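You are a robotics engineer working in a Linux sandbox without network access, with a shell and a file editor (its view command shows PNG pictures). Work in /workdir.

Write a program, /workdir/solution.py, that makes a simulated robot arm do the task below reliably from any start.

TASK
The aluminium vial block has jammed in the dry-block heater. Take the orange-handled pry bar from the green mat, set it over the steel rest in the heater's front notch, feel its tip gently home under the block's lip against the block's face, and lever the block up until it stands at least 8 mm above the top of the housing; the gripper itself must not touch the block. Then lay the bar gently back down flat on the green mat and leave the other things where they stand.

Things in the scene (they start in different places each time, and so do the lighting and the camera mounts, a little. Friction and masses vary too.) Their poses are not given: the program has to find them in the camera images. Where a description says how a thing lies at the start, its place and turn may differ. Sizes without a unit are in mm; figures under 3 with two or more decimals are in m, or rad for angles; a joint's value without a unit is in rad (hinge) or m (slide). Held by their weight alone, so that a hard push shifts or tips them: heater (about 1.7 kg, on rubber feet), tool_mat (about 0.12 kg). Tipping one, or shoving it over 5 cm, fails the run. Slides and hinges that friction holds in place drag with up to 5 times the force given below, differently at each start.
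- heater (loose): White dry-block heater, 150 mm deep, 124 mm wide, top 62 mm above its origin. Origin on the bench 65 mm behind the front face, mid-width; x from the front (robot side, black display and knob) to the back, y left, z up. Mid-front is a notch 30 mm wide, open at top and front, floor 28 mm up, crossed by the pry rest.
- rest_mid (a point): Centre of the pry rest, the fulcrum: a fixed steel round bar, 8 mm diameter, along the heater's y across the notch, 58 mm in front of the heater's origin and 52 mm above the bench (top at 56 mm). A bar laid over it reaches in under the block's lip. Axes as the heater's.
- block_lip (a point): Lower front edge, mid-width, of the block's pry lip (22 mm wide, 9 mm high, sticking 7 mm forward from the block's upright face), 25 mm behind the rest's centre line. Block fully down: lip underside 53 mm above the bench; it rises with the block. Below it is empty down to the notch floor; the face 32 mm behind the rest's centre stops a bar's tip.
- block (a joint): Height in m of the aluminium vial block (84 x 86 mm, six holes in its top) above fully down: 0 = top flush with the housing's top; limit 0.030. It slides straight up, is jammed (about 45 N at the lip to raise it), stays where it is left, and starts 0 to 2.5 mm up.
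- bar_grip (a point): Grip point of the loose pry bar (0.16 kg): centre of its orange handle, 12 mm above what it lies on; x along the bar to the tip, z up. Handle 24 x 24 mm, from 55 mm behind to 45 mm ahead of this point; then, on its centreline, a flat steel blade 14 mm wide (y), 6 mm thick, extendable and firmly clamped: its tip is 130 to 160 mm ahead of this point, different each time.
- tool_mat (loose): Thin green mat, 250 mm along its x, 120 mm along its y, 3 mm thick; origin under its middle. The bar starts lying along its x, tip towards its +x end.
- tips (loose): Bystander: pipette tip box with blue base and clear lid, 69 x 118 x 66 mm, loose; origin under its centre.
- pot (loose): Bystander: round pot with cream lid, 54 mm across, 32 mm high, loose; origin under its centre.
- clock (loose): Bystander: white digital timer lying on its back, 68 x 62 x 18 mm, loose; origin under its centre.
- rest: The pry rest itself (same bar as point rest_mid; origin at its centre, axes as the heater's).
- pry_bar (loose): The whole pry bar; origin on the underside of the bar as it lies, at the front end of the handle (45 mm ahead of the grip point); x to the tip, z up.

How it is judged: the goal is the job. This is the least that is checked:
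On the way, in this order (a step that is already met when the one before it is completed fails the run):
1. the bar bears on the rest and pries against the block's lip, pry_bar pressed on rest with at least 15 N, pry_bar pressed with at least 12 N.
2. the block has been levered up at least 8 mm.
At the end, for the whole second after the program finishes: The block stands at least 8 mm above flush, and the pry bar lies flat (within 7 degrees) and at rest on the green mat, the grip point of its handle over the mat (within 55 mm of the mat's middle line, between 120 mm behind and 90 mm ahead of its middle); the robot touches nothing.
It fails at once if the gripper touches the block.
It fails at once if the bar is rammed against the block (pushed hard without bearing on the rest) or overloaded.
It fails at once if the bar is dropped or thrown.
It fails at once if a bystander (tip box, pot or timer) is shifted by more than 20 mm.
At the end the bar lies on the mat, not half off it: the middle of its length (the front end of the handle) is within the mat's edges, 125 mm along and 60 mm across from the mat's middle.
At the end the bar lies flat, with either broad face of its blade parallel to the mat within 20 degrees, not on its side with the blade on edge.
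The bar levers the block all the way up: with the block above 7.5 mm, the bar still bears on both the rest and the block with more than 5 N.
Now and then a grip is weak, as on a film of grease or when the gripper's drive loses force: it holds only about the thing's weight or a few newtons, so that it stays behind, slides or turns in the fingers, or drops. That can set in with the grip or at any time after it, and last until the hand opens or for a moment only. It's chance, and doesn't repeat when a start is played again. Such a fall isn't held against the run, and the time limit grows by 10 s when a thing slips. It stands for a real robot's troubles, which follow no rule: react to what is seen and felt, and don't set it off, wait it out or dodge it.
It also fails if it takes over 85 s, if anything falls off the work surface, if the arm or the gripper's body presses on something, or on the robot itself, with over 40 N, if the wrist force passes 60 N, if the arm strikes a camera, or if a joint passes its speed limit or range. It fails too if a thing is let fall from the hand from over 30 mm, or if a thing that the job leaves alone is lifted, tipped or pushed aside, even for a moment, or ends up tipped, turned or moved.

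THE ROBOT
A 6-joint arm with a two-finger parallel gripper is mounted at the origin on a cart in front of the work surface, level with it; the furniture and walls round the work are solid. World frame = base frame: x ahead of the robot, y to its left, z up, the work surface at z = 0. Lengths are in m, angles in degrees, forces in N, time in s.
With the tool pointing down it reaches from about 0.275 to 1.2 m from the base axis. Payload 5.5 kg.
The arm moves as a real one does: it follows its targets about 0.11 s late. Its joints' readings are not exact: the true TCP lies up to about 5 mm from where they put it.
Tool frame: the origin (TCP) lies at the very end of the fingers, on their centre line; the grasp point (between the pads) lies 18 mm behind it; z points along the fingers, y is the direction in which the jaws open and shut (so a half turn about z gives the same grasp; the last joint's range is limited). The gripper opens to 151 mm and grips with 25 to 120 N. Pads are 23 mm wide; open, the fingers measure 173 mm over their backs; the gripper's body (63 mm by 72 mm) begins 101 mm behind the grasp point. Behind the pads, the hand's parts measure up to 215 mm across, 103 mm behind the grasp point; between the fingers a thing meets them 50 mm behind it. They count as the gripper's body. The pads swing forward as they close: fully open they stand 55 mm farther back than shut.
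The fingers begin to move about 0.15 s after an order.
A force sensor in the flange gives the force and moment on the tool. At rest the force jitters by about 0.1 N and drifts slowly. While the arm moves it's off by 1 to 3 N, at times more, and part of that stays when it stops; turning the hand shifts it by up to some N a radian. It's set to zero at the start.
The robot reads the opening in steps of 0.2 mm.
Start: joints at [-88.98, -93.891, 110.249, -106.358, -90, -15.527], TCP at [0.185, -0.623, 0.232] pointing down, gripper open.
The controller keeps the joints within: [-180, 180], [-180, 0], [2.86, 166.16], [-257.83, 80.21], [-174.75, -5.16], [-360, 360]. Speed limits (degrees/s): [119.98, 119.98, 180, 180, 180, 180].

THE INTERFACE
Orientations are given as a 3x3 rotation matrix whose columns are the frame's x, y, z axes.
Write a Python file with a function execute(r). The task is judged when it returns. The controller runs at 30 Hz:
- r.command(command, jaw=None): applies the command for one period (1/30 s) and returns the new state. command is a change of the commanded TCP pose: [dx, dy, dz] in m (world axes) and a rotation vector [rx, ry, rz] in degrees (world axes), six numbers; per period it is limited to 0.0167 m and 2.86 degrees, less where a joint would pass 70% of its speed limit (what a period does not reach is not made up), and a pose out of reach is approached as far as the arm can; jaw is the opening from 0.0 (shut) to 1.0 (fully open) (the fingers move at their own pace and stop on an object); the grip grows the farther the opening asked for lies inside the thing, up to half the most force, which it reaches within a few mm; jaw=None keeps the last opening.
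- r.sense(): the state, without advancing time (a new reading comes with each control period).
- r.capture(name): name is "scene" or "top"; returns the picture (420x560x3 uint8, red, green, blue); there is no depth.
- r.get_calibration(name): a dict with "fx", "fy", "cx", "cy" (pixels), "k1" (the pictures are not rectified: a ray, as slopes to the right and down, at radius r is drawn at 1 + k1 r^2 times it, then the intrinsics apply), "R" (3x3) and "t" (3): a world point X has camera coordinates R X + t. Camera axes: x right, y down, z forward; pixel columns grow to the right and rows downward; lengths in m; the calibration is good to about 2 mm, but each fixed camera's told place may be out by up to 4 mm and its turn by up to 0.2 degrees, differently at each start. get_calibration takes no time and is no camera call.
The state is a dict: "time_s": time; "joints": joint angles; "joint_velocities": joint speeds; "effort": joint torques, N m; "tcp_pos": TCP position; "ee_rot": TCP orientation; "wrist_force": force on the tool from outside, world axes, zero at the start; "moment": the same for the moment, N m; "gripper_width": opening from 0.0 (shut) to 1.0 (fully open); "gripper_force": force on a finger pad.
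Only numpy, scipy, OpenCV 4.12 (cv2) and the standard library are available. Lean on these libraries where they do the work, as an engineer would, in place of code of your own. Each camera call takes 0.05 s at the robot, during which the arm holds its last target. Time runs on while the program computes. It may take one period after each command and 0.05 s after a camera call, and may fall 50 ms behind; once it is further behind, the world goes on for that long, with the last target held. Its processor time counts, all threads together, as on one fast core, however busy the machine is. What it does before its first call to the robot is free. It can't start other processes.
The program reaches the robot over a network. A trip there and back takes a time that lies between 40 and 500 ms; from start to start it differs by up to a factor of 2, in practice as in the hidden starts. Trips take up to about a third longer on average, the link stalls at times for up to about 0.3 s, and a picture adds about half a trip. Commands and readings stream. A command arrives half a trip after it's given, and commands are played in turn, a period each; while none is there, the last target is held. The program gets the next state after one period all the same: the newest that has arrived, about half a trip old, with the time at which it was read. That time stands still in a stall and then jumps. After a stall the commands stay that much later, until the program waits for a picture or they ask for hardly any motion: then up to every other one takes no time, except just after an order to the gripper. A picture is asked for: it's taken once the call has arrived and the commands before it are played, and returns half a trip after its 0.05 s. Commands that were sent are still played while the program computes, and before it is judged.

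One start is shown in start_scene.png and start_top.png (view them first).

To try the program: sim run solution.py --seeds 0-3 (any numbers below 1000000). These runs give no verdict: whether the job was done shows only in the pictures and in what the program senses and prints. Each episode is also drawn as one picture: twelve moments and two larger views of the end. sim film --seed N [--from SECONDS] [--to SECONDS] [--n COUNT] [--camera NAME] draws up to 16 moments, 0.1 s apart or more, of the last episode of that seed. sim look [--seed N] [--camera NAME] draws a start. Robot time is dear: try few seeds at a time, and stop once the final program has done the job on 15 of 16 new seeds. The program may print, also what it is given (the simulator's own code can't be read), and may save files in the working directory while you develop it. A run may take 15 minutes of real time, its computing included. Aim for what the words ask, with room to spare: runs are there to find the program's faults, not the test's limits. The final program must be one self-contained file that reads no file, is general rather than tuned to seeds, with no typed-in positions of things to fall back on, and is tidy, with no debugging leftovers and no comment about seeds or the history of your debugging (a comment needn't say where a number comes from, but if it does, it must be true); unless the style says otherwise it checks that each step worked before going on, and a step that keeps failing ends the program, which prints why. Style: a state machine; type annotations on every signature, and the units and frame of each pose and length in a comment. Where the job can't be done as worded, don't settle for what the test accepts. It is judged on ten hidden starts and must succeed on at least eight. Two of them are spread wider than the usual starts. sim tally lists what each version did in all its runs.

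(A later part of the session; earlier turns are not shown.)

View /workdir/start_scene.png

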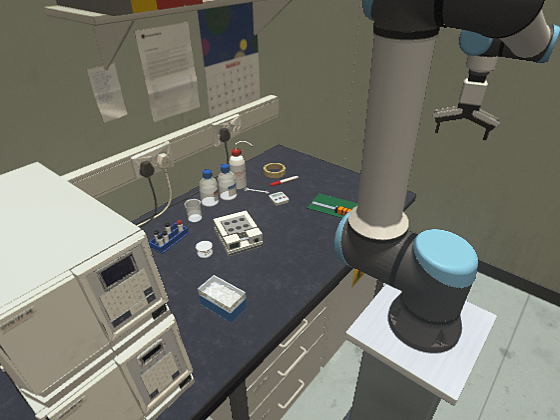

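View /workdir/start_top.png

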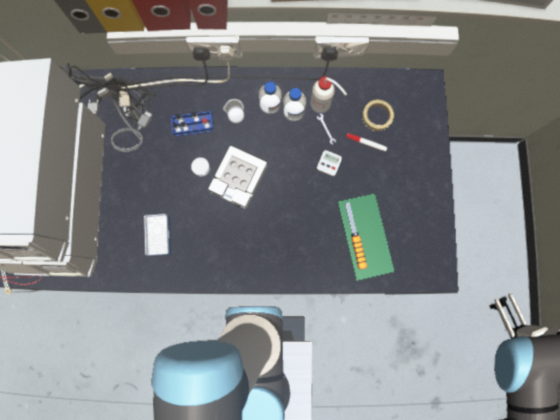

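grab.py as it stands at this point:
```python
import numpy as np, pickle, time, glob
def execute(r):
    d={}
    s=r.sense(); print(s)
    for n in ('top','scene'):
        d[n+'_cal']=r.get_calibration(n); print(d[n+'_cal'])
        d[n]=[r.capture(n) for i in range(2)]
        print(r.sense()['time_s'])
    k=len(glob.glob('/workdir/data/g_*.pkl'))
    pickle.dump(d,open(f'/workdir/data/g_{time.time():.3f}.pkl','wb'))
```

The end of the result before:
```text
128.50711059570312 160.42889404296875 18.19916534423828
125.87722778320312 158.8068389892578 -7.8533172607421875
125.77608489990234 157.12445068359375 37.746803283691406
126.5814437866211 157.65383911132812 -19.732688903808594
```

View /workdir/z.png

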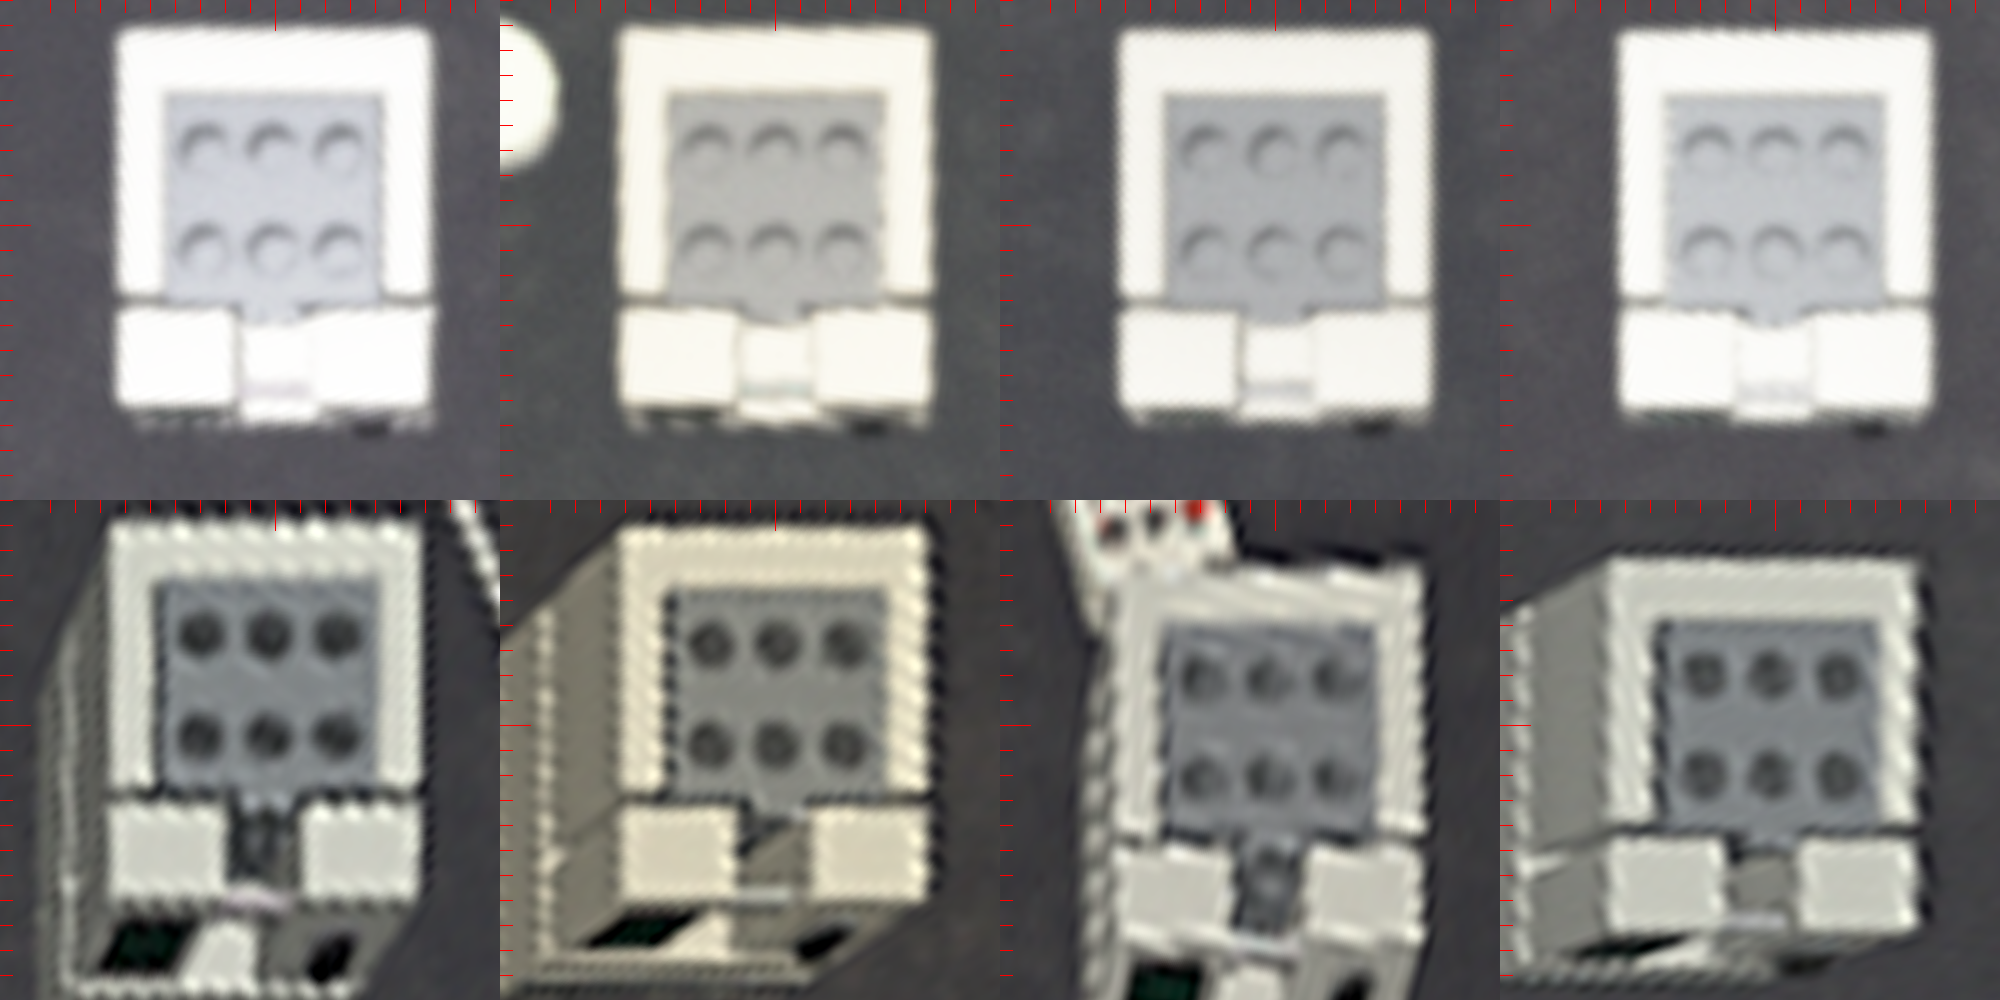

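```bash
cd /workdir; cat > part_vision.py <<'E'
"""Lever the jammed vial block out of the dry-block heater with the pry bar.

Units: m, rad, N, s unless a name or comment says otherwise. Frames:
  world   robot base; x ahead, y left, z up, bench at z = 0
  heater  origin on the bench; x front to back, y left, z up
  bar     x along the bar to its tip, z across the blade (up when it lies flat)
  hand    origin at the TCP; z back along the fingers, y along the jaws' travel, x towards the bar's tip
A pose is the array [x, y, z, yaw, pitch] in the world frame; positive pitch lowers the x axis.
"""
from __future__ import annotations

from dataclasses import dataclass
from enum import Enum, auto
from itertools import product
from typing import Any, Callable

import cv2
import numpy as np
from scipy.optimize import least_squares
from scipy.spatial.transform import Rotation
from scipy.special import expit

Array = np.ndarray
cv2.setNumThreads(1)

# Heater (m, heater frame). Rectangles are (x from, x to, y from, y to).
HOUSING_TOP = 0.062
HOUSING = (-0.065, 0.085, -0.062, 0.062)
BLOCK = (-0.026, 0.058, -0.043, 0.043)
NOTCH = (-0.065, -0.026, -0.015, 0.015)
REST = np.array([-0.058, 0.0, 0.052])
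REST_RADIUS = 0.004
FACE_BEHIND_REST = 0.032

# Bar (m, bar frame, from the middle of the handle) and mat (m).
HANDLE_HALF = np.array([0.050, 0.012, 0.012])
BLADE_HALF_WIDTH = 0.007
BLADE_HALF_THICKNESS = 0.003
TIP_RANGE = (0.135, 0.165)
MAT_SIZE = (0.250, 0.120)
MAT_TOP = 0.003

SEARCH_AREA = (0.2, 1.0, -0.7, 0.7)  # m, world: the part of the arm's reach in which things are looked for
UP = np.array([0.0, 0.0, 1.0])


class StepFailed(Exception):
    """A step's check did not pass."""


class BarLost(StepFailed):
    """The bar is no longer between the fingers."""


def axes(yaw: float, pitch: float = 0.0) -> Array:
    """Rotation matrix (frame to world) for a yaw and a pitch in rad."""
    return Rotation.from_euler("ZY", [yaw, pitch]).as_matrix()


def wrap(angle: float, period: float = 2 * np.pi) -> float:
    """The angle (rad) brought within half a period of zero."""
    return (angle + period / 2) % period - period / 2


def to_world(pose: Array, points: Array) -> Array:
    """Points (m) in the pose's frame, as world points (m)."""
    return pose[:3] + np.asarray(points) @ axes(*pose[3:]).T


def to_local(pose: Array, points: Array) -> Array:
    """World points (m), as points (m) in the pose's frame."""
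    return (points - pose[:3]) @ axes(*pose[3:])


# ---------------------------------------------------------------- vision


class Camera:
    """Pinhole camera with one radial distortion term."""

    def __init__(self, calibration: dict[str, Any]) -> None:
        self.focal = np.array([calibration["fx"], calibration["fy"]])  # pixels
        self.middle = np.array([calibration["cx"], calibration["cy"]])  # pixels
        self.k1 = calibration["k1"]
        self.rot = np.asarray(calibration["R"])  # world to camera
        self.place = -self.rot.T @ np.asarray(calibration["t"])  # m, world

    def project(self, points: Array) -> Array:
        """Pixels (column, row) of world points (m)."""
        local = (points - self.place) @ self.rot.T
        slope = local[..., :2] / local[..., 2:]
        return self.middle + self.focal * slope * (1 + self.k1 * (slope**2).sum(-1, keepdims=True))

    def sample(self, image: Array, points: Array) -> Array:
        """The image's values at a two-dimensional array of world points (m)."""
        pixels = self.project(points).astype(np.float32)
        return cv2.remap(image, pixels, None, cv2.INTER_LINEAR, borderMode=cv2.BORDER_REPLICATE)


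def grid(rect: tuple[float, ...], step: float, z: float) -> Array:
    """Points (m) every `step` over a rectangle at height z; rows run along x, columns along y."""
    x, y = np.meshgrid(np.arange(rect[0], rect[1] + step / 2, step),
                       np.arange(rect[2], rect[3] + step / 2, step), indexing="ij")
    return np.stack([x, y, np.full_like(x, z)], axis=-1)


def grown(rect: tuple[float, ...], margin: float) -> tuple[float, ...]:
    """The rectangle with a margin (m) added all round."""
    return rect[0] - margin, rect[1] + margin, rect[2] - margin, rect[3] + margin


def soft_rect(points: Array, rect: tuple[float, ...], blur: float = 0.0012) -> Array:
    """1 inside the rectangle, 0 outside, with edges blurred (m) as the cameras blur them."""
    x, y = points[..., 0], points[..., 1]
    return ((expit((x - rect[0]) / blur) - expit((x - rect[1]) / blur))
            * (expit((y - rect[2]) / blur) - expit((y - rect[3]) / blur)))


def paleness(picture: Array) -> Array:
    """High for white and steel, low for the bench and for anything coloured."""
    return picture.min(axis=2).astype(np.float32)


def shade_residual(layers: list[Array], values: Array) -> Array:
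    """What is left of the values once a background and each layer have their best-fitting shade."""
    basis = np.stack([np.ones(values.size)] + [layer.ravel() for layer in layers], axis=1)
    shades = np.linalg.lstsq(basis.T @ basis, basis.T @ values.ravel(), rcond=None)[0]
    return basis @ shades - values.ravel()


def moved(pose: Array, change: Array) -> Array:
    """A level pose shifted and turned by [dx, dy, dyaw] (m, m, rad, world)."""
    return pose + [change[0], change[1], 0.0, change[2], 0.0]


def fit_heater(camera: Camera, picture: Array, guess: Array) -> Array:
    """Heater pose (world) from the outlines on its top, given a guess within a few mm."""
    points = to_world(guess, grid(grown(HOUSING, 0.008), 0.002, HOUSING_TOP))
    values = camera.sample(paleness(picture), points)
    front, back, right, left = HOUSING
    surrounds = [(front - 0.05, front, NOTCH[2], NOTCH[3]), (front - 0.05, front, right, left),
                 (front, back, left, left + 0.05), (front, back, right - 0.05, right)]

    def residual(change: Array) -> Array:
        local = to_local(moved(guess, change), points)
        return shade_residual([soft_rect(local, rect) for rect in [HOUSING, BLOCK, NOTCH] + surrounds], values)

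    fit = least_squares(residual, np.zeros(3), x_scale=[0.002, 0.002, 0.03], loss="soft_l1", f_scale=15.0,
                        xtol=1e-3, max_nfev=15)
    return moved(guess, fit.x)


def match_heater(camera: Camera, picture: Array, area: tuple[float, ...], yaws: Array) -> Array:
    """Pose (world) of the best match to the heater's top within an area (m, world) and among yaws (rad)."""
    step, reach = 0.003, 0.102  # m
    plan_points = grid(grown(area, reach), step, HOUSING_TOP)
    plan = camera.sample(paleness(picture), plan_points)
    patch = grid((-reach, reach, -reach, reach), step, 0.0)
    best_score, best = -1.0, np.zeros(5)
    for yaw in yaws:
        local = patch @ axes(yaw)
        housing = soft_rect(local, HOUSING)
        template = housing - 0.5 * soft_rect(local, BLOCK)
        inside = soft_rect(local, grown(HOUSING, 0.012))
        template = (template - inside * template.sum() / inside.sum()).astype(np.float32)
        _, score, _, (column, row) = cv2.minMaxLoc(cv2.matchTemplate(plan, template, cv2.TM_CCOEFF_NORMED))
        if score > best_score:
            best_score, best = score, np.array([area[0] + row * step, area[2] + column * step, 0.0, yaw, 0.0])
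    if best_score < 0.3:
        raise StepFailed("the heater is not to be seen")
    return fit_heater(camera, picture, best)


def largest_blob(mask: Array) -> Array:
    """Outline (column, row) of the mask's largest blob; empty if there is none."""
    outlines, _ = cv2.findContours(mask.astype(np.uint8), cv2.RETR_EXTERNAL, cv2.CHAIN_APPROX_NONE)
    return max(outlines, key=cv2.contourArea)[:, 0] if outlines else np.zeros((0, 2), int)


def blob_rect(mask: Array, points: Array) -> tuple[Array, float, float]:
    """Pose (world, x along the long side), length and width (m) of the largest blob of a mask over grid points."""
    outline = largest_blob(mask)
    if len(outline) < 8:
        return np.zeros(5), 0.0, 0.0
    (x, y), (length, width), degrees = cv2.minAreaRect(points[outline[:, 1], outline[:, 0], :2].astype(np.float32))
    if length < width:
        length, width, degrees = width, length, degrees + 90
    return np.array([x, y, points[0, 0, 2], wrap(np.radians(degrees), np.pi), 0.0]), length, width


def find_mat(camera: Camera, picture: Array) -> Array:
    """Pose (world) of the middle of the mat's top, x along the mat and away from the robot."""
    points = grid(SEARCH_AREA, 0.002, MAT_TOP)
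    green = cv2.inRange(cv2.cvtColor(camera.sample(picture, points), cv2.COLOR_RGB2HSV), (55, 60, 40), (90, 255, 255))
    pose, length, width = blob_rect(cv2.morphologyEx(green, cv2.MORPH_CLOSE, np.ones((21, 21))), points)
    if abs(length - MAT_SIZE[0]) > 0.03 or abs(width - MAT_SIZE[1]) > 0.03:
        raise StepFailed("the mat is not to be seen")
    return pose


def orange_mask(colours: Array) -> Array:
    """Where a picture shows the handle's orange."""
    return cv2.inRange(cv2.cvtColor(colours, cv2.COLOR_RGB2HSV), (7, 135, 90), (26, 255, 255))


def find_handle(camera: Camera, picture: Array, z: float) -> Array:
    """Pose (world) of the handle's middle, taken to be level at height z (m), x towards the blade."""
    points = grid(SEARCH_AREA, 0.0015, z)
    orange = cv2.morphologyEx(orange_mask(camera.sample(picture, points)), cv2.MORPH_CLOSE, np.ones((7, 7)))
    pose, length, width = blob_rect(orange, points)
    if not (0.07 < length < 0.125 and 0.015 < width < 0.045):
        raise StepFailed("the bar is not to be seen")
    strip = grid((0.065, TIP_RANGE[0] - 0.005, -0.014, 0.014), 0.002, 0.0)
    profile = soft_rect(strip, (-1.0, 1.0, -BLADE_HALF_WIDTH, BLADE_HALF_WIDTH))
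    profile -= profile.mean()
    pale = paleness(picture)

    def blade_contrast(turn: float) -> float:
        return float((camera.sample(pale, to_world(moved(pose, [0, 0, turn]), strip)) * profile).sum())

    turns = np.radians(np.arange(-5.0, 5.1, 0.5))
    return moved(pose, [0, 0, max(np.concatenate([turns, turns + np.pi]), key=blade_contrast)])
E
cat > t1.py <<'E'
from part_vision import *
import pickle,glob,time
np.set_printoptions(precision=4,suppress=True)
ds=[pickle.load(open(f,'rb')) for f in sorted(glob.glob('data/g_*.pkl'))]
items=[(d['top_cal'],d['top'][0],d) for d in ds]+[(ds[0]['top_cal'],cv2.imread(f'data/look_top_{i}.png')[...,::-1].copy(),None) for i in range(4,24)]
out=[]
for cal,im,d in items:
    c=Camera(cal);t=time.process_time()
    h=match_heater(c,im,(0.3,0.9,-0.5,0.5),np.radians(np.arange(-72,73,8)));t1=time.process_time()
    m=find_mat(c,im);b=find_handle(c,im,0.015);t2=time.process_time()
    print(h,m,b,round(t1-t,2),round(t2-t1,2))
    o=[(c,im,h)]
    if d:
        s=Camera(d['scene_cal']);hs=match_heater(s,d['scene'][0],grown((h[0],h[0],h[1],h[1]),0.024),[h[3]]);print('   scene',hs-h, match_heater(c,d['top'][1],grown((h[0],h[0],h[1],h[1]),0.024),[h[3]])-h)
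        o.append((s,d['scene'][0],hs))
    for cc,ii,hh in o:
        g=grid((-.09,.11,-.1,.1),.0008,HOUSING_TOP);v=cc.sample(ii,to_world(hh,g))
        for r in (HOUSING,BLOCK,NOTCH): cv2.rectangle(v,(round((r[2]+.1)/.0008),round((r[0]+.09)/.0008)),(round((r[3]+.1)/.0008),round((r[1]+.09)/.0008)),(255,0,0))
        w=c.sample(im,to_world(b,grid((-.06,.19,-.03,.03),.001,0)));cv2.rectangle(w,(18,10),(42,110),(255,0,0));cv2.rectangle(w,(23,195),(37,225),(255,0,0))
        out.append(np.hstack([v,w]))
cv2.imwrite('z.png',np.vstack([np.hstack(out[i:i+6]) for i in range(0,24,6)])[...,::-1])
E
python3 t1.py
```

View /workdir/z.png

```text
[ 0.6774 -0.0174  0.     -0.3196  0.    ] [0.5041 0.3444 0.003  0.1974 0.    ] [0.4911 0.3614 0.015  3.1315 0.    ] 0.15 0.12
   scene [ 0.0041  0.0026  0.     -0.0038  0.    ] [ 0.0002 -0.0001  0.      0.0004  0.    ]
[0.668  0.0505 0.     0.1356 0.    ] [ 0.5323 -0.3236  0.003   0.2368  0.    ] [ 0.4873 -0.3165  0.015   0.1651  0.    ] 0.14 0.08
   scene [0.0007 0.0011 0.     0.0014 0.    ] [0.0001 0.     0.     0.0001 0.    ]
[ 0.5874 -0.1171  0.     -0.6585  0.    ] [0.5083 0.2159 0.003  0.2783 0.    ] [0.5295 0.2385 0.015  3.4558 0.    ] 0.13 0.08
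   scene [-0.0093  0.0111  0.     -0.0029  0.    ] [ 0.     -0.0001  0.      0.      0.    ]
[0.5841 0.024  0.     0.3431 0.    ] [ 0.5323 -0.3135  0.003   0.0997  0.    ] [ 0.5131 -0.3075  0.015   0.6648  0.    ] 0.13 0.09
   scene [-0.0116  0.0017  0.      0.0002  0.    ] [ 0.0002  0.      0.     -0.0001  0.    ]
[ 0.6393 -0.0539  0.     -0.1417  0.    ] [ 0.5617  0.3173  0.003  -0.187   0.    ] [0.5869 0.288  0.015  2.9029 0.    ] 0.14 0.08
[0.6631 0.0742 0.     0.704  0.    ] [ 0.549   0.2181  0.003  -0.0286  0.    ] [0.5542 0.1993 0.015  3.3067 0.    ] 0.13 0.08
[0.5566 0.0772 0.     0.3168 0.    ] [ 0.4614 -0.3202  0.003  -0.1343  0.    ] [ 0.4452 -0.3388  0.015   2.7006  0.    ] 0.13 0.08
[ 0.7001  0.1108  0.     -0.3591  0.    ] [0.5787 0.3693 0.003  0.1974 0.    ] [0.6056 0.37   0.015  3.7886 0.    ] 0.16 0.09
[0.5201 0.1642 0.     0.5398 0.    ] [ 0.4723 -0.2388  0.003  -0.0543  0.    ] [ 0.5275 -0.2409  0.015   3.4546  0.    ] 0.11 0.09
[ 0.559  -0.1023  0.     -0.3737  0.    ] [0.4816 0.2554 0.003  0.1566 0.    ] [0.5443 0.2421 0.015  3.0781 0.    ] 0.14 0.09
[ 0.6576 -0.0196  0.     -0.1264  0.    ] [0.4349 0.3762 0.003  0.2205 0.    ] [0.4686 0.389  0.015  3.1189 0.    ] 0.13 0.09
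[ 0.5991  0.047   0.     -0.5443  0.    ] [ 0.5177 -0.3452  0.003  -0.2378  0.    ] [ 0.4583 -0.3454  0.015  -0.1795  0.    ] 0.15 0.09
[ 0.5381 -0.0614  0.      0.0326  0.    ] [ 0.4703 -0.204   0.003  -0.2235  0.    ] [ 0.4401 -0.1977  0.015  -0.7289  0.    ] 0.12 0.09
[0.7058 0.0902 0.     0.1647 0.    ] [ 0.561   0.2749  0.003  -0.2881  0.    ] [ 0.5737  0.2902  0.015  -0.1301  0.    ] 0.13 0.09
[ 0.6848 -0.0632  0.      0.2438  0.    ] [ 0.4215 -0.2345  0.003   0.1467  0.    ] [ 0.4697 -0.2141  0.015   3.2572  0.    ] 0.14 0.09
[ 0.5584 -0.0264  0.     -0.2345  0.    ] [ 0.5057  0.3479  0.003  -0.1853  0.    ] [ 0.4562  0.3618  0.015  -0.373   0.    ] 0.15 0.09
[ 0.637  -0.0793  0.     -0.024   0.    ] [ 0.4664 -0.271   0.003  -0.0831  0.    ] [ 0.439  -0.2817  0.015   2.536   0.    ] 0.13 0.09
[ 0.7012  0.0486  0.     -0.1502  0.    ] [ 0.5412 -0.2699  0.003   0.0959  0.    ] [ 0.5279 -0.2465  0.015   3.3491  0.    ] 0.13 0.09
[ 0.5604  0.0702  0.     -0.4171  0.    ] [ 0.521  -0.2142  0.003   0.0435  0.    ] [ 0.5721 -0.2378  0.015   3.3163  0.    ] 0.15 0.09
[ 0.6697 -0.0008  0.     -0.1898  0.    ] [ 0.5849  0.3298  0.003  -0.2227  0.    ] [0.6181 0.3186 0.015  3.3015 0.    ] 0.13 0.1
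[ 0.5718  0.0223  0.     -0.1908  0.    ] [ 0.5332 -0.3758  0.003   0.2994  0.    ] [ 0.5606 -0.3948  0.015   3.3563  0.    ] 0.13 0.1
[ 0.6058 -0.0408  0.     -0.0709  0.    ] [ 0.4652  0.2825  0.003  -0.329   0.    ] [0.4922 0.2886 0.015  3.2468 0.    ] 0.15 0.1
[0.684  0.0919 0.     0.2854 0.    ] [0.4399 0.3064 0.003  0.0624 0.    ] [0.4633 0.3407 0.015  3.1826 0.    ] 0.13 0.09
[ 0.6313 -0.0576  0.     -0.4141  0.    ] [ 0.5598  0.3109  0.003  -0.2096  0.    ] [0.5956 0.281  0.015  3.0507 0.    ] 0.12 0.08
```

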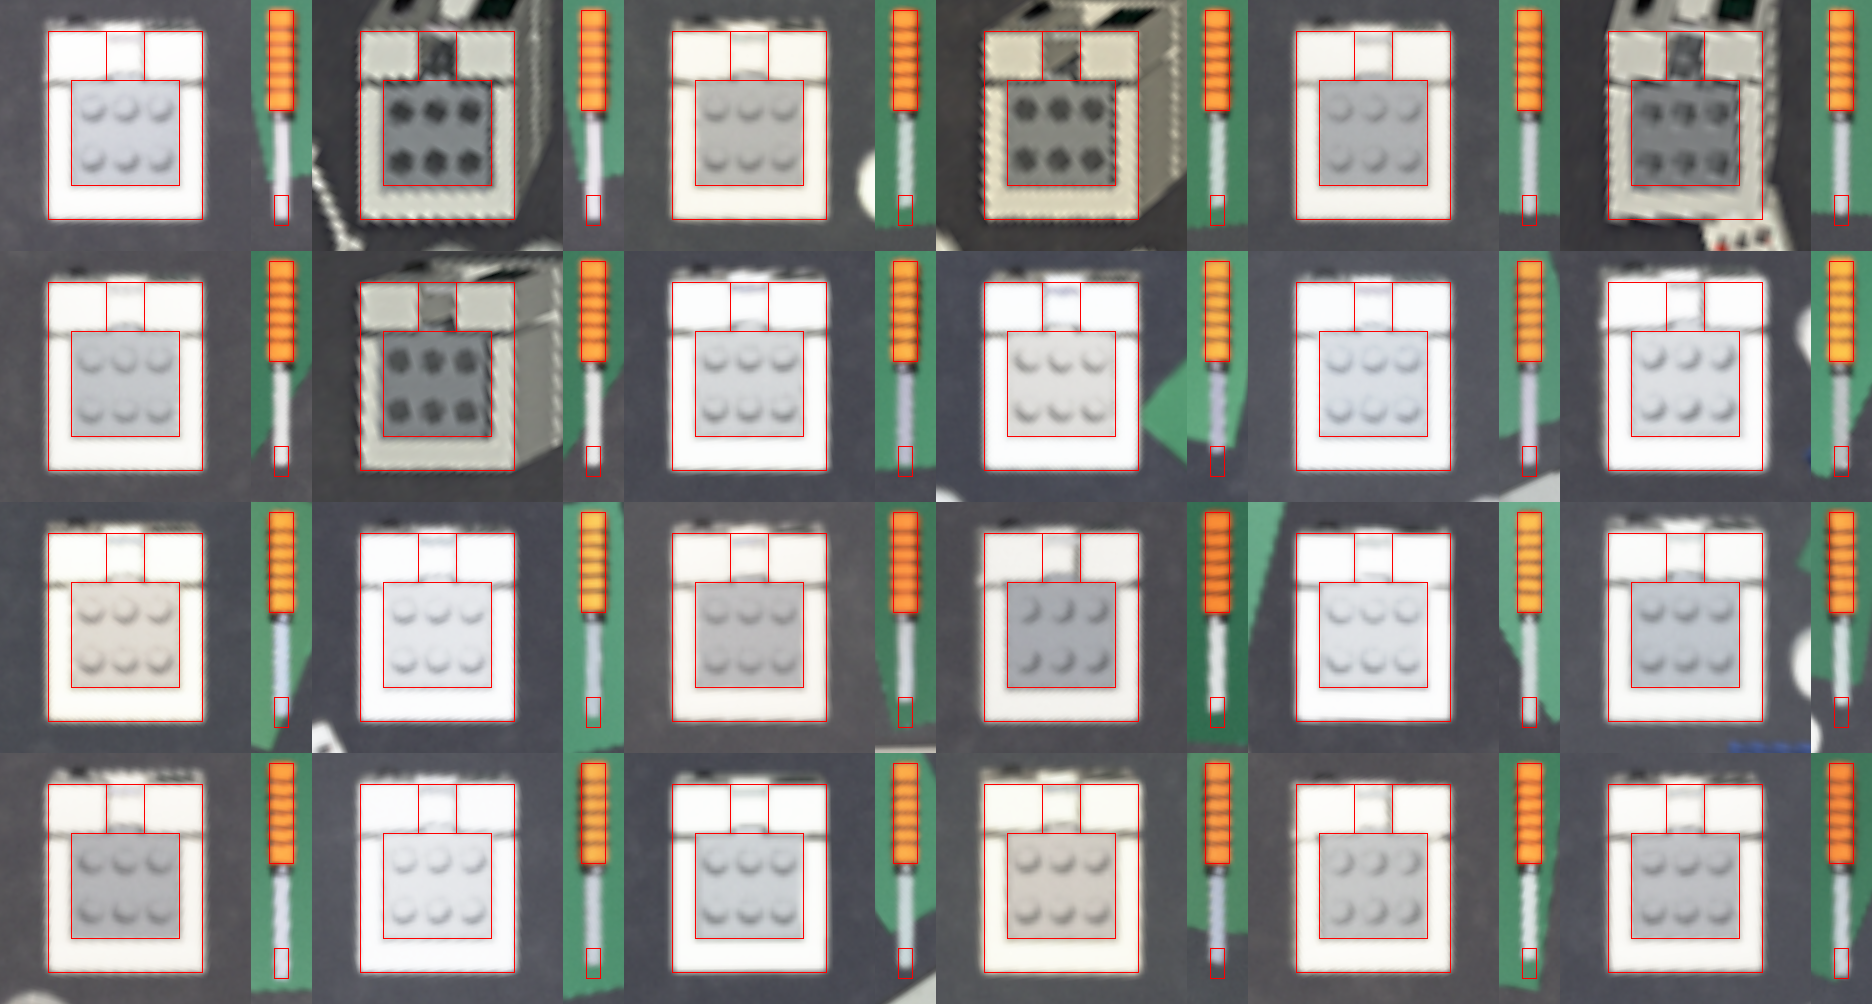

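```bash
cd /workdir; cat > rec.py <<'E'
import pickle as _pk, time as _tm
class Rec:
    def __init__(s,r): s.r=r; s.log=[]; s.pics=[]; s.marks=[]; s.cal={n:r.get_calibration(n) for n in('top','scene')}
    def command(s,c,jaw=None):
        st=s.r.command(c,jaw); s.log.append((np.array(c),jaw,st)); return st
    def sense(s): return s.r.sense()
    def capture(s,n):
        im=s.r.capture(n); s.pics.append((n,len(s.log),im,s.r.sense())); return im
    def get_calibration(s,n): return s.r.get_calibration(n)
    def mark(s,m): s.marks.append((len(s.log),m)); print(f"{s.r.sense()['time_s']:.1f}",m)
    def save(s):
        f=f"/workdir/data/run_{_tm.time():.3f}.pkl"; _pk.dump(dict(log=s.log,pics=s.pics,marks=s.marks,cal=s.cal),open(f,'wb')); print(f)
E
cat > exp1_body.py <<'E'
np.set_printoptions(precision=4,suppress=True)
def find_tip(camera,picture,guess):
    step=0.00075
    shape=(-0.036,0.015,-0.018,0.018)
    reach=0.03
    template=soft_rect(grid(shape,step,0),(-1,0,-.007,.007)).astype(np.float32)
    plan=camera.sample(paleness(picture),to_world(guess,grid(grown(shape,reach),step,0)))
    _,score,_,(c,r)=cv2.minMaxLoc(cv2.matchTemplate(plan,template,cv2.TM_CCOEFF_NORMED))
    return to_world(guess,[r*step-reach,c*step-reach,0]),score
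class A:
    def __init__(s,r):
        s.r=r;s.st=r.sense();R=s.st['ee_rot'];s.pose=np.r_[s.st['tcp_pos'],np.arctan2(R[1,0],R[0,0]),0]
    def step(s,p,jaw=None):
        rv=Rotation.from_matrix(axes(*p[3:])@axes(*s.pose[3:]).T).as_rotvec(degrees=True)
        s.st=s.r.command(np.r_[p[:3]-s.pose[:3],rv],jaw);s.pose=p.copy()
    def hold(s,t,jaw=None):
        for i in range(int(t*30)): s.step(s.pose,jaw)
    def move(s,p,v=0.3,w=0.9,polar=False):
        a=s.pose.copy();b=p.copy()
        T=max(0.4,np.linalg.norm(b[:3]-a[:3])/v,np.abs(b[3:]-a[3:]).max()/w)
        if polar:
            for q in(a,b): q[:2]=np.hypot(*q[:2]),np.arctan2(q[1],q[0])
        n=int(T*30)+1
        for i in range(1,n+1):
            q=a+(b-a)*(1-np.cos(np.pi*i/n))/2
            if polar: q[:2]=q[0]*np.cos(q[1]),q[0]*np.sin(q[1])
            s.step(q)
    def feel(s,d,v,dist,thr):
        s.hold(.5);F=[]
        for i in range(5): s.hold(.04);F.append(s.st['wrist_force'])
        F=np.mean(F,0)
        for i in range(int(dist/v*30)):
            s.step(s.pose+np.r_[d*v/30,0,0])
            if -(s.st['wrist_force']-F)@d>thr:
                p=s.st['tcp_pos'].copy();s.hold(.5);print('contact',p,s.pose,s.st['tcp_pos'],s.st['wrist_force']-F);return p
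        print('no contact');return None
def run(r):
    top,sc=Camera(r.get_calibration('top')),Camera(r.get_calibration('scene'))
    it,isc=r.capture('top'),r.capture('scene')
    h=match_heater(top,it,(0.3,0.9,-0.5,0.5),np.radians(np.arange(-72,73,8)))
    hs=match_heater(sc,isc,grown((h[0],h[0],h[1],h[1]),0.024),[h[3]]);sc.place=sc.place+h[:3]-hs[:3]
    m=find_mat(top,it);b=find_handle(top,it,0.015)
    tp,score=find_tip(top,it,np.r_[to_world(b,[.15,0,.003]),b[3:]]);L=to_local(b,tp)[0];print(h,m,b,L,score)
    a=A(r);G=0.020
    g=np.r_[to_world(b,[G,0,0]),b[3:]]
    k=round((g[3]-a.pose[3])/np.pi);a.pose[3]+=k*np.pi
    a.hold(.1,.048/.151);r.mark('go')
    a.move(g+[0,0,.08,0,0],polar=True);a.hold(.6);print(a.pose,a.st['tcp_pos']);r.mark('above')
    g[2]=0.008;a.move(g,v=.08)
    r.mark('touch');p=a.feel(-UP,.003,.014,2.5)
    g[2]=p[2]+0.004+0.003 if p is not None else 0.008
    a.move(g);r.mark('close');a.hold(1.5,0.0);print(a.st['gripper_width']*151,a.st['gripper_force'])
    r.mark('lift');a.move(g+[0,0,.09,0,0],v=.12);a.hold(1);r.mark('carry')
    look=np.array([0.40,-0.04+0.1*np.sign(b[1]),0.10,max(h[3],-.2),0])
    a.move(look,polar=True);a.hold(.5);r.mark('look')
    i1,i2=r.capture('top'),r.capture('scene')
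    guess=np.r_[to_world(look,[L-G,0,.009+.003]),look[3:]]
    p1,s1=find_tip(top,i1,guess);p2,s2=find_tip(sc,i2,guess)
    t=np.linalg.lstsq(np.c_[p1-top.place,sc.place-p2],sc.place-top.place,rcond=None)[0]
    P=top.place+t[0]*(p1-top.place);Q=sc.place+t[1]*(p2-sc.place)
    print('tip',to_local(guess,p1),s1,to_local(guess,p2),s2,to_local(guess,P),np.linalg.norm(P-Q))
    e=to_local(guess,P)
    if np.abs(e).max()>.02: return
    off=axes(look[3])@np.array([e[0]/2,e[1],e[2]]);tip=np.array([L-G+e[0]/2,0,.009])
    rest=to_world(h,REST)-off
    def hand(th,s,gap=0):
        R=axes(h[3],th);return np.r_[rest+R@(np.array([s,0,.007+gap])-tip),h[3],th]
    th=np.radians(32);R=axes(h[3],th)
    a.move(hand(th,.016,.007)+[0,0,.02,0,0],v=.2,w=.6);r.mark('hover');r.capture('scene')
    a.move(hand(th,.016,.007),v=.04);r.mark('feel rest')
    p=a.feel(-R[:,2],.003,.014,1.5)
    if p is None: return
    d=(p-hand(th,.016)[:3])@R[:,2];print('rest err',d);rest+=R[:,2]*d
    a.move(hand(th,.023,.0005),v=.02);r.mark('feel face')
    p=a.feel(R[:,0],.003,.018,3)
    if p is None: return
    d=(p-hand(th,.0315)[:3])@R[:,0];print('face err',d);rest+=R[:,0]*d
    a.move(hand(th,.0295));a.hold(.5);r.capture('scene');r.mark('pry')
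    F0=a.st['wrist_force']
    for t in np.radians(np.arange(32,-8,-.15)):
        a.step(hand(t,.0295+.004*max(0,np.radians(21)-t)))
        if np.linalg.norm(a.st['wrist_force']-F0)>42: print('too hard');break
    a.hold(.5);r.mark('pried');r.capture('scene');r.capture('top')
    for t2 in np.arange(t,np.radians(12),.01): a.step(hand(t2,.0295))
    r.mark('out');a.move(hand(t2,.012,.004),v=.04);a.move(a.pose+[0,0,.04,0,0],v=.1)
    a.move(look,v=.2);a.hold(.5);r.mark('look2');i1,i2=r.capture('top'),r.capture('scene')
    print(to_local(guess,find_tip(top,i1,guess)[0]),to_local(guess,find_tip(sc,i2,guess)[0]))
    q=np.r_[to_world(m,[-.03,0,.1]),m[3:]];a.move(q,polar=True);q[2]=g[2]+.008;a.move(q,v=.08);r.mark('lay')
    p=a.feel(-UP,.004,.014,3);print(g[2]);a.hold(1,.048/.151);a.move(a.pose+[0,0,.1,0,0]);r.mark('done')
def execute(r):
    r=Rec(r)
    try: run(r)
    finally: r.save()
E
cat part_vision.py rec.py exp1_body.py > exp1.py; sim run exp1.py --seeds 0-1
```

```text
seed 0: ran (51.32 s, 0.28 s of it while the program computed)
  peaks (forces smoothed over 0.04 s; joint_speed as a share of its limit): {'wrist_N': 25.68, 'joint_speed': 0.58}
  printed:
    [0.5841 0.024  0.     0.3431 0.    ] [ 0.5323 -0.3135  0.003   0.0997  0.    ] [ 0.5131 -0.3075  0.015   0.6648  0.    ] 0.15375000000000005 0.9908491373062134
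    1.0 go
    [ 0.5288 -0.2951  0.095   0.6648  0.    ] [ 0.5288 -0.2951  0.095 ]
    3.3 above
    4.4 touch
    contact [ 0.5289 -0.2951  0.0001] [ 0.5288 -0.2951 -0.001   0.6648  0.    ] [ 0.5295 -0.2958 -0.0001] [-2.5181  2.3548 15.0741]
    9.0 close
    20.801551724137934 61.17433547973633
    10.5 lift
    12.2 carry
    13.4 look
    tip [-0.0015  0.0045  0.    ] 0.9909095168113708 [-0.0022  0.009   0.    ] 0.9718203544616699 [-0.0011  0.0042 -0.0034] 0.00032819255189467215
    15.2 hover
    16.1 feel rest
    contact [ 0.4355 -0.0335  0.1134] [ 0.4349 -0.0337  0.1125  0.3431  0.5585] [ 0.4351 -0.0337  0.1126] [1.1277 0.5046 2.8501]
    rest err -0.0028235017787595503
    21.4 feel face
    contact [ 0.4519 -0.0276  0.103 ] [ 0.4529 -0.0273  0.1024  0.3431  0.5585] [ 0.4523 -0.0275  0.1025] [-7.0676 -2.8577  6.5708]
    face err 0.004860372166263693
    29.0 pry
    38.4 pried
    40.4 out
    42.3 look2
    [-0.0008  0.0045  0.    ] [-0.0015  0.0075  0.    ]
    44.9 lay
    contact [ 0.5024 -0.3164  0.0078] [ 0.5025 -0.3165  0.0063  0.0997  0.    ] [ 0.5033 -0.3175  0.0076] [-3.2851  2.8522 23.7655]
    0.007147584522429842
    49.7 done
    /workdir/data/run_1799221505.308.pkl
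seed 1: ran (49.05 s, 0.29 s of it while the program computed)
  peaks (forces smoothed over 0.04 s; joint_speed as a share of its limit): {'wrist_N': 19.58, 'joint_speed': 0.45}
  printed:
    [0.668  0.0505 0.     0.1356 0.    ] [ 0.5323 -0.3236  0.003   0.2368  0.    ] [ 0.4873 -0.3165  0.015   0.1651  0.    ] 0.14550000000000005 0.9899590611457825
    0.9 go
    [ 0.5071 -0.3132  0.095   0.1651  0.    ] [ 0.5071 -0.3132  0.095 ]
    3.1 above
    4.2 touch
    contact [ 0.5071 -0.3132  0.0001] [ 0.5071 -0.3132 -0.0008  0.1651  0.    ] [ 0.5076 -0.3138 -0.    ] [-2.5468  2.6015 14.3105]
    8.7 close
    20.801551724137934 60.540301766028506
    10.2 lift
    12.0 carry
    13.2 look
    tip [-0.      0.0105  0.    ] 0.9925537109375 [-0.0023  0.0143  0.    ] 0.9394367933273315 [ 0.0004  0.0103 -0.0031] 0.0005070265567835411
    14.8 hover
    15.7 feel rest
    contact [0.519  0.0198 0.1121] [0.5184 0.0197 0.1114 0.1356 0.5585] [0.5187 0.0197 0.1115] [1.1842 0.0275 2.4834]
    rest err 0.0007165851487164538
    19.7 feel face
    contact [0.5361 0.0221 0.1018] [0.537  0.0222 0.1013 0.1356 0.5585] [0.5364 0.0222 0.1014] [-5.8763 -0.6226  5.8752]
    face err 0.004701495513429362
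    26.8 pry
    36.2 pried
    38.0 out
    40.4 look2
    [-0.0008  0.0105  0.    ] [-0.0015  0.015   0.    ]
    42.9 lay
    contact [ 0.5031 -0.3305  0.0079] [ 0.5031 -0.3306  0.0067  0.2368  0.    ] [ 0.5038 -0.3314  0.0078] [-3.626   2.5208 19.6123]
    0.007140101384244997
    47.6 done
    /workdir/data/run_1799221505.518.pkl
seed 0 drawn, picture: /workdir/pics/film_6_0.png
seed 1 drawn, picture: /workdir/pics/film_6_1.png
2 run
```

View /workdir/pics/film_6_0.png

```bash
cd /workdir; python3 -c "import matplotlib; print(matplotlib.__version__)"; cat > plot.py <<'E'
import sys,pickle,numpy as np,cv2
def panel(t,Y,marks,name,W=1800,H=230):
    im=np.full((H,W,3),255,np.uint8);lo,hi=Y.min(),Y.max()+1e-9
    X=lambda x:(50+(x-t[0])/(t[-1]-t[0])*(W-60)).astype(int); Yp=lambda y:(H-15-(y-lo)/(hi-lo)*(H-30)).astype(int)
    st=10**np.floor(np.log10((hi-lo)/2)); st*=2 if (hi-lo)/st>10 else 1
    for v in np.arange(np.ceil(lo/st)*st,hi,st):
        cv2.line(im,(50,Yp(v)),(W,Yp(v)),(225,)*3);cv2.putText(im,f'{v:.3g}' if abs(v)>1e-9 else '0',(2,Yp(v)+4),0,.4,(0,0,0))
    for v in np.arange(np.ceil(t[0]),t[-1],2 if t[-1]-t[0]>20 else 1): cv2.putText(im,f'{v:.0f}',(X(v),H-2),0,.4,(0,0,0))
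    for tm,m in marks:
        if t[0]<=tm<=t[-1]: cv2.line(im,(X(tm),0),(X(tm),H),(180,)*3);cv2.putText(im,m,(X(tm),22),0,.4,(0,0,0))
    for y,c in zip(Y.T,[(0,0,255),(0,160,0),(255,0,0)]): cv2.polylines(im,[np.c_[X(t),Yp(y)].astype(np.int32)],False,c,1,cv2.LINE_AA)
    cv2.putText(im,name,(60,10),0,.45,(0,0,0));return im
def load(f):
    d=pickle.load(open(f,'rb'));L=d['log'];g=lambda k:np.array([l[2][k] for l in L])
    d.update(t=g('time_s'),F=g('wrist_force'),M=g('moment'),p=g('tcp_pos'),R=g('ee_rot'),w=g('gripper_width')*151,gf=g('gripper_force'),c=np.array([l[0] for l in L]))
    d['mk']=[(d['t'][min(i,len(L)-1)],m) for i,m in d['marks']];return d
if __name__=='__main__':
    o=[];a,b=float(sys.argv[1]),float(sys.argv[2])
    for f in sys.argv[3:]:
        d=load(f);k=(d['t']>a)&(d['t']<b);t=d['t'][k]
        S=np.array([1,-1,-1]);Fl=np.einsum('nij,ni->nj',d['R'],d['F'])*S;Ml=np.einsum('nij,ni->nj',d['R'],d['M'])*S
        o+=[panel(t,Fl[k],d['mk'],'F hand '+f),panel(t,Ml[k],d['mk'],'M hand'),panel(t,np.c_[d['w'],d['gf']/3][k].clip(0,30),d['mk'],'width',H=120)]
    cv2.imwrite('z.png',np.vstack(o))
E
python3 plot.py 0 99 data/run_*.pkl
```

View /workdir/z.png

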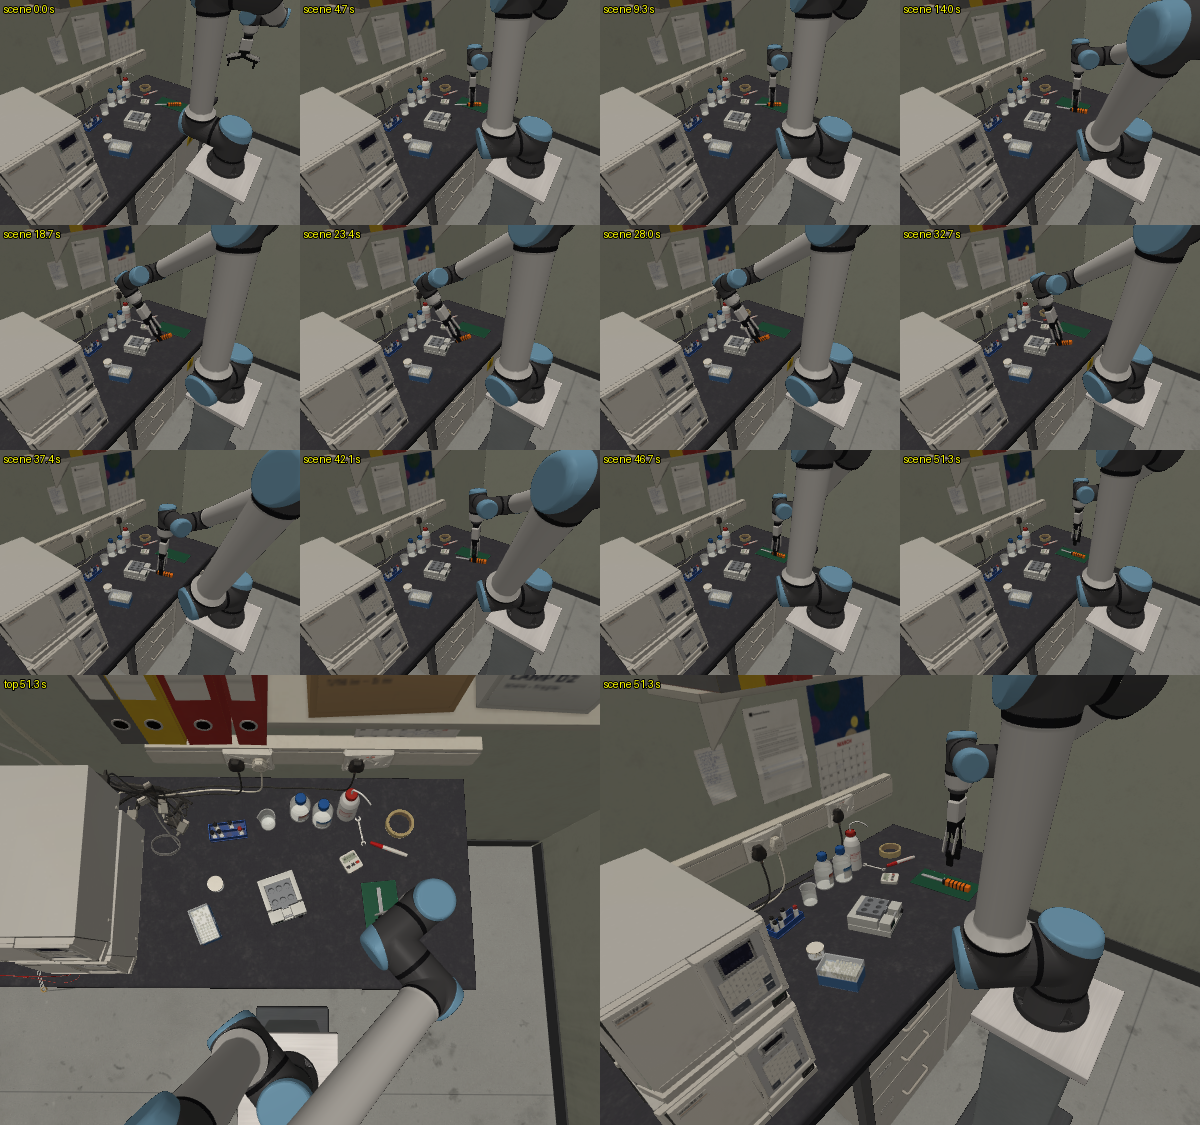

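```text
Traceback (most recent call last):
  File "<string>", line 1, in <module>
    import matplotlib; print(matplotlib.__version__)
    ^^^^^^^^^^^^^^^^^
ModuleNotFoundError: No module named 'matplotlib'
```

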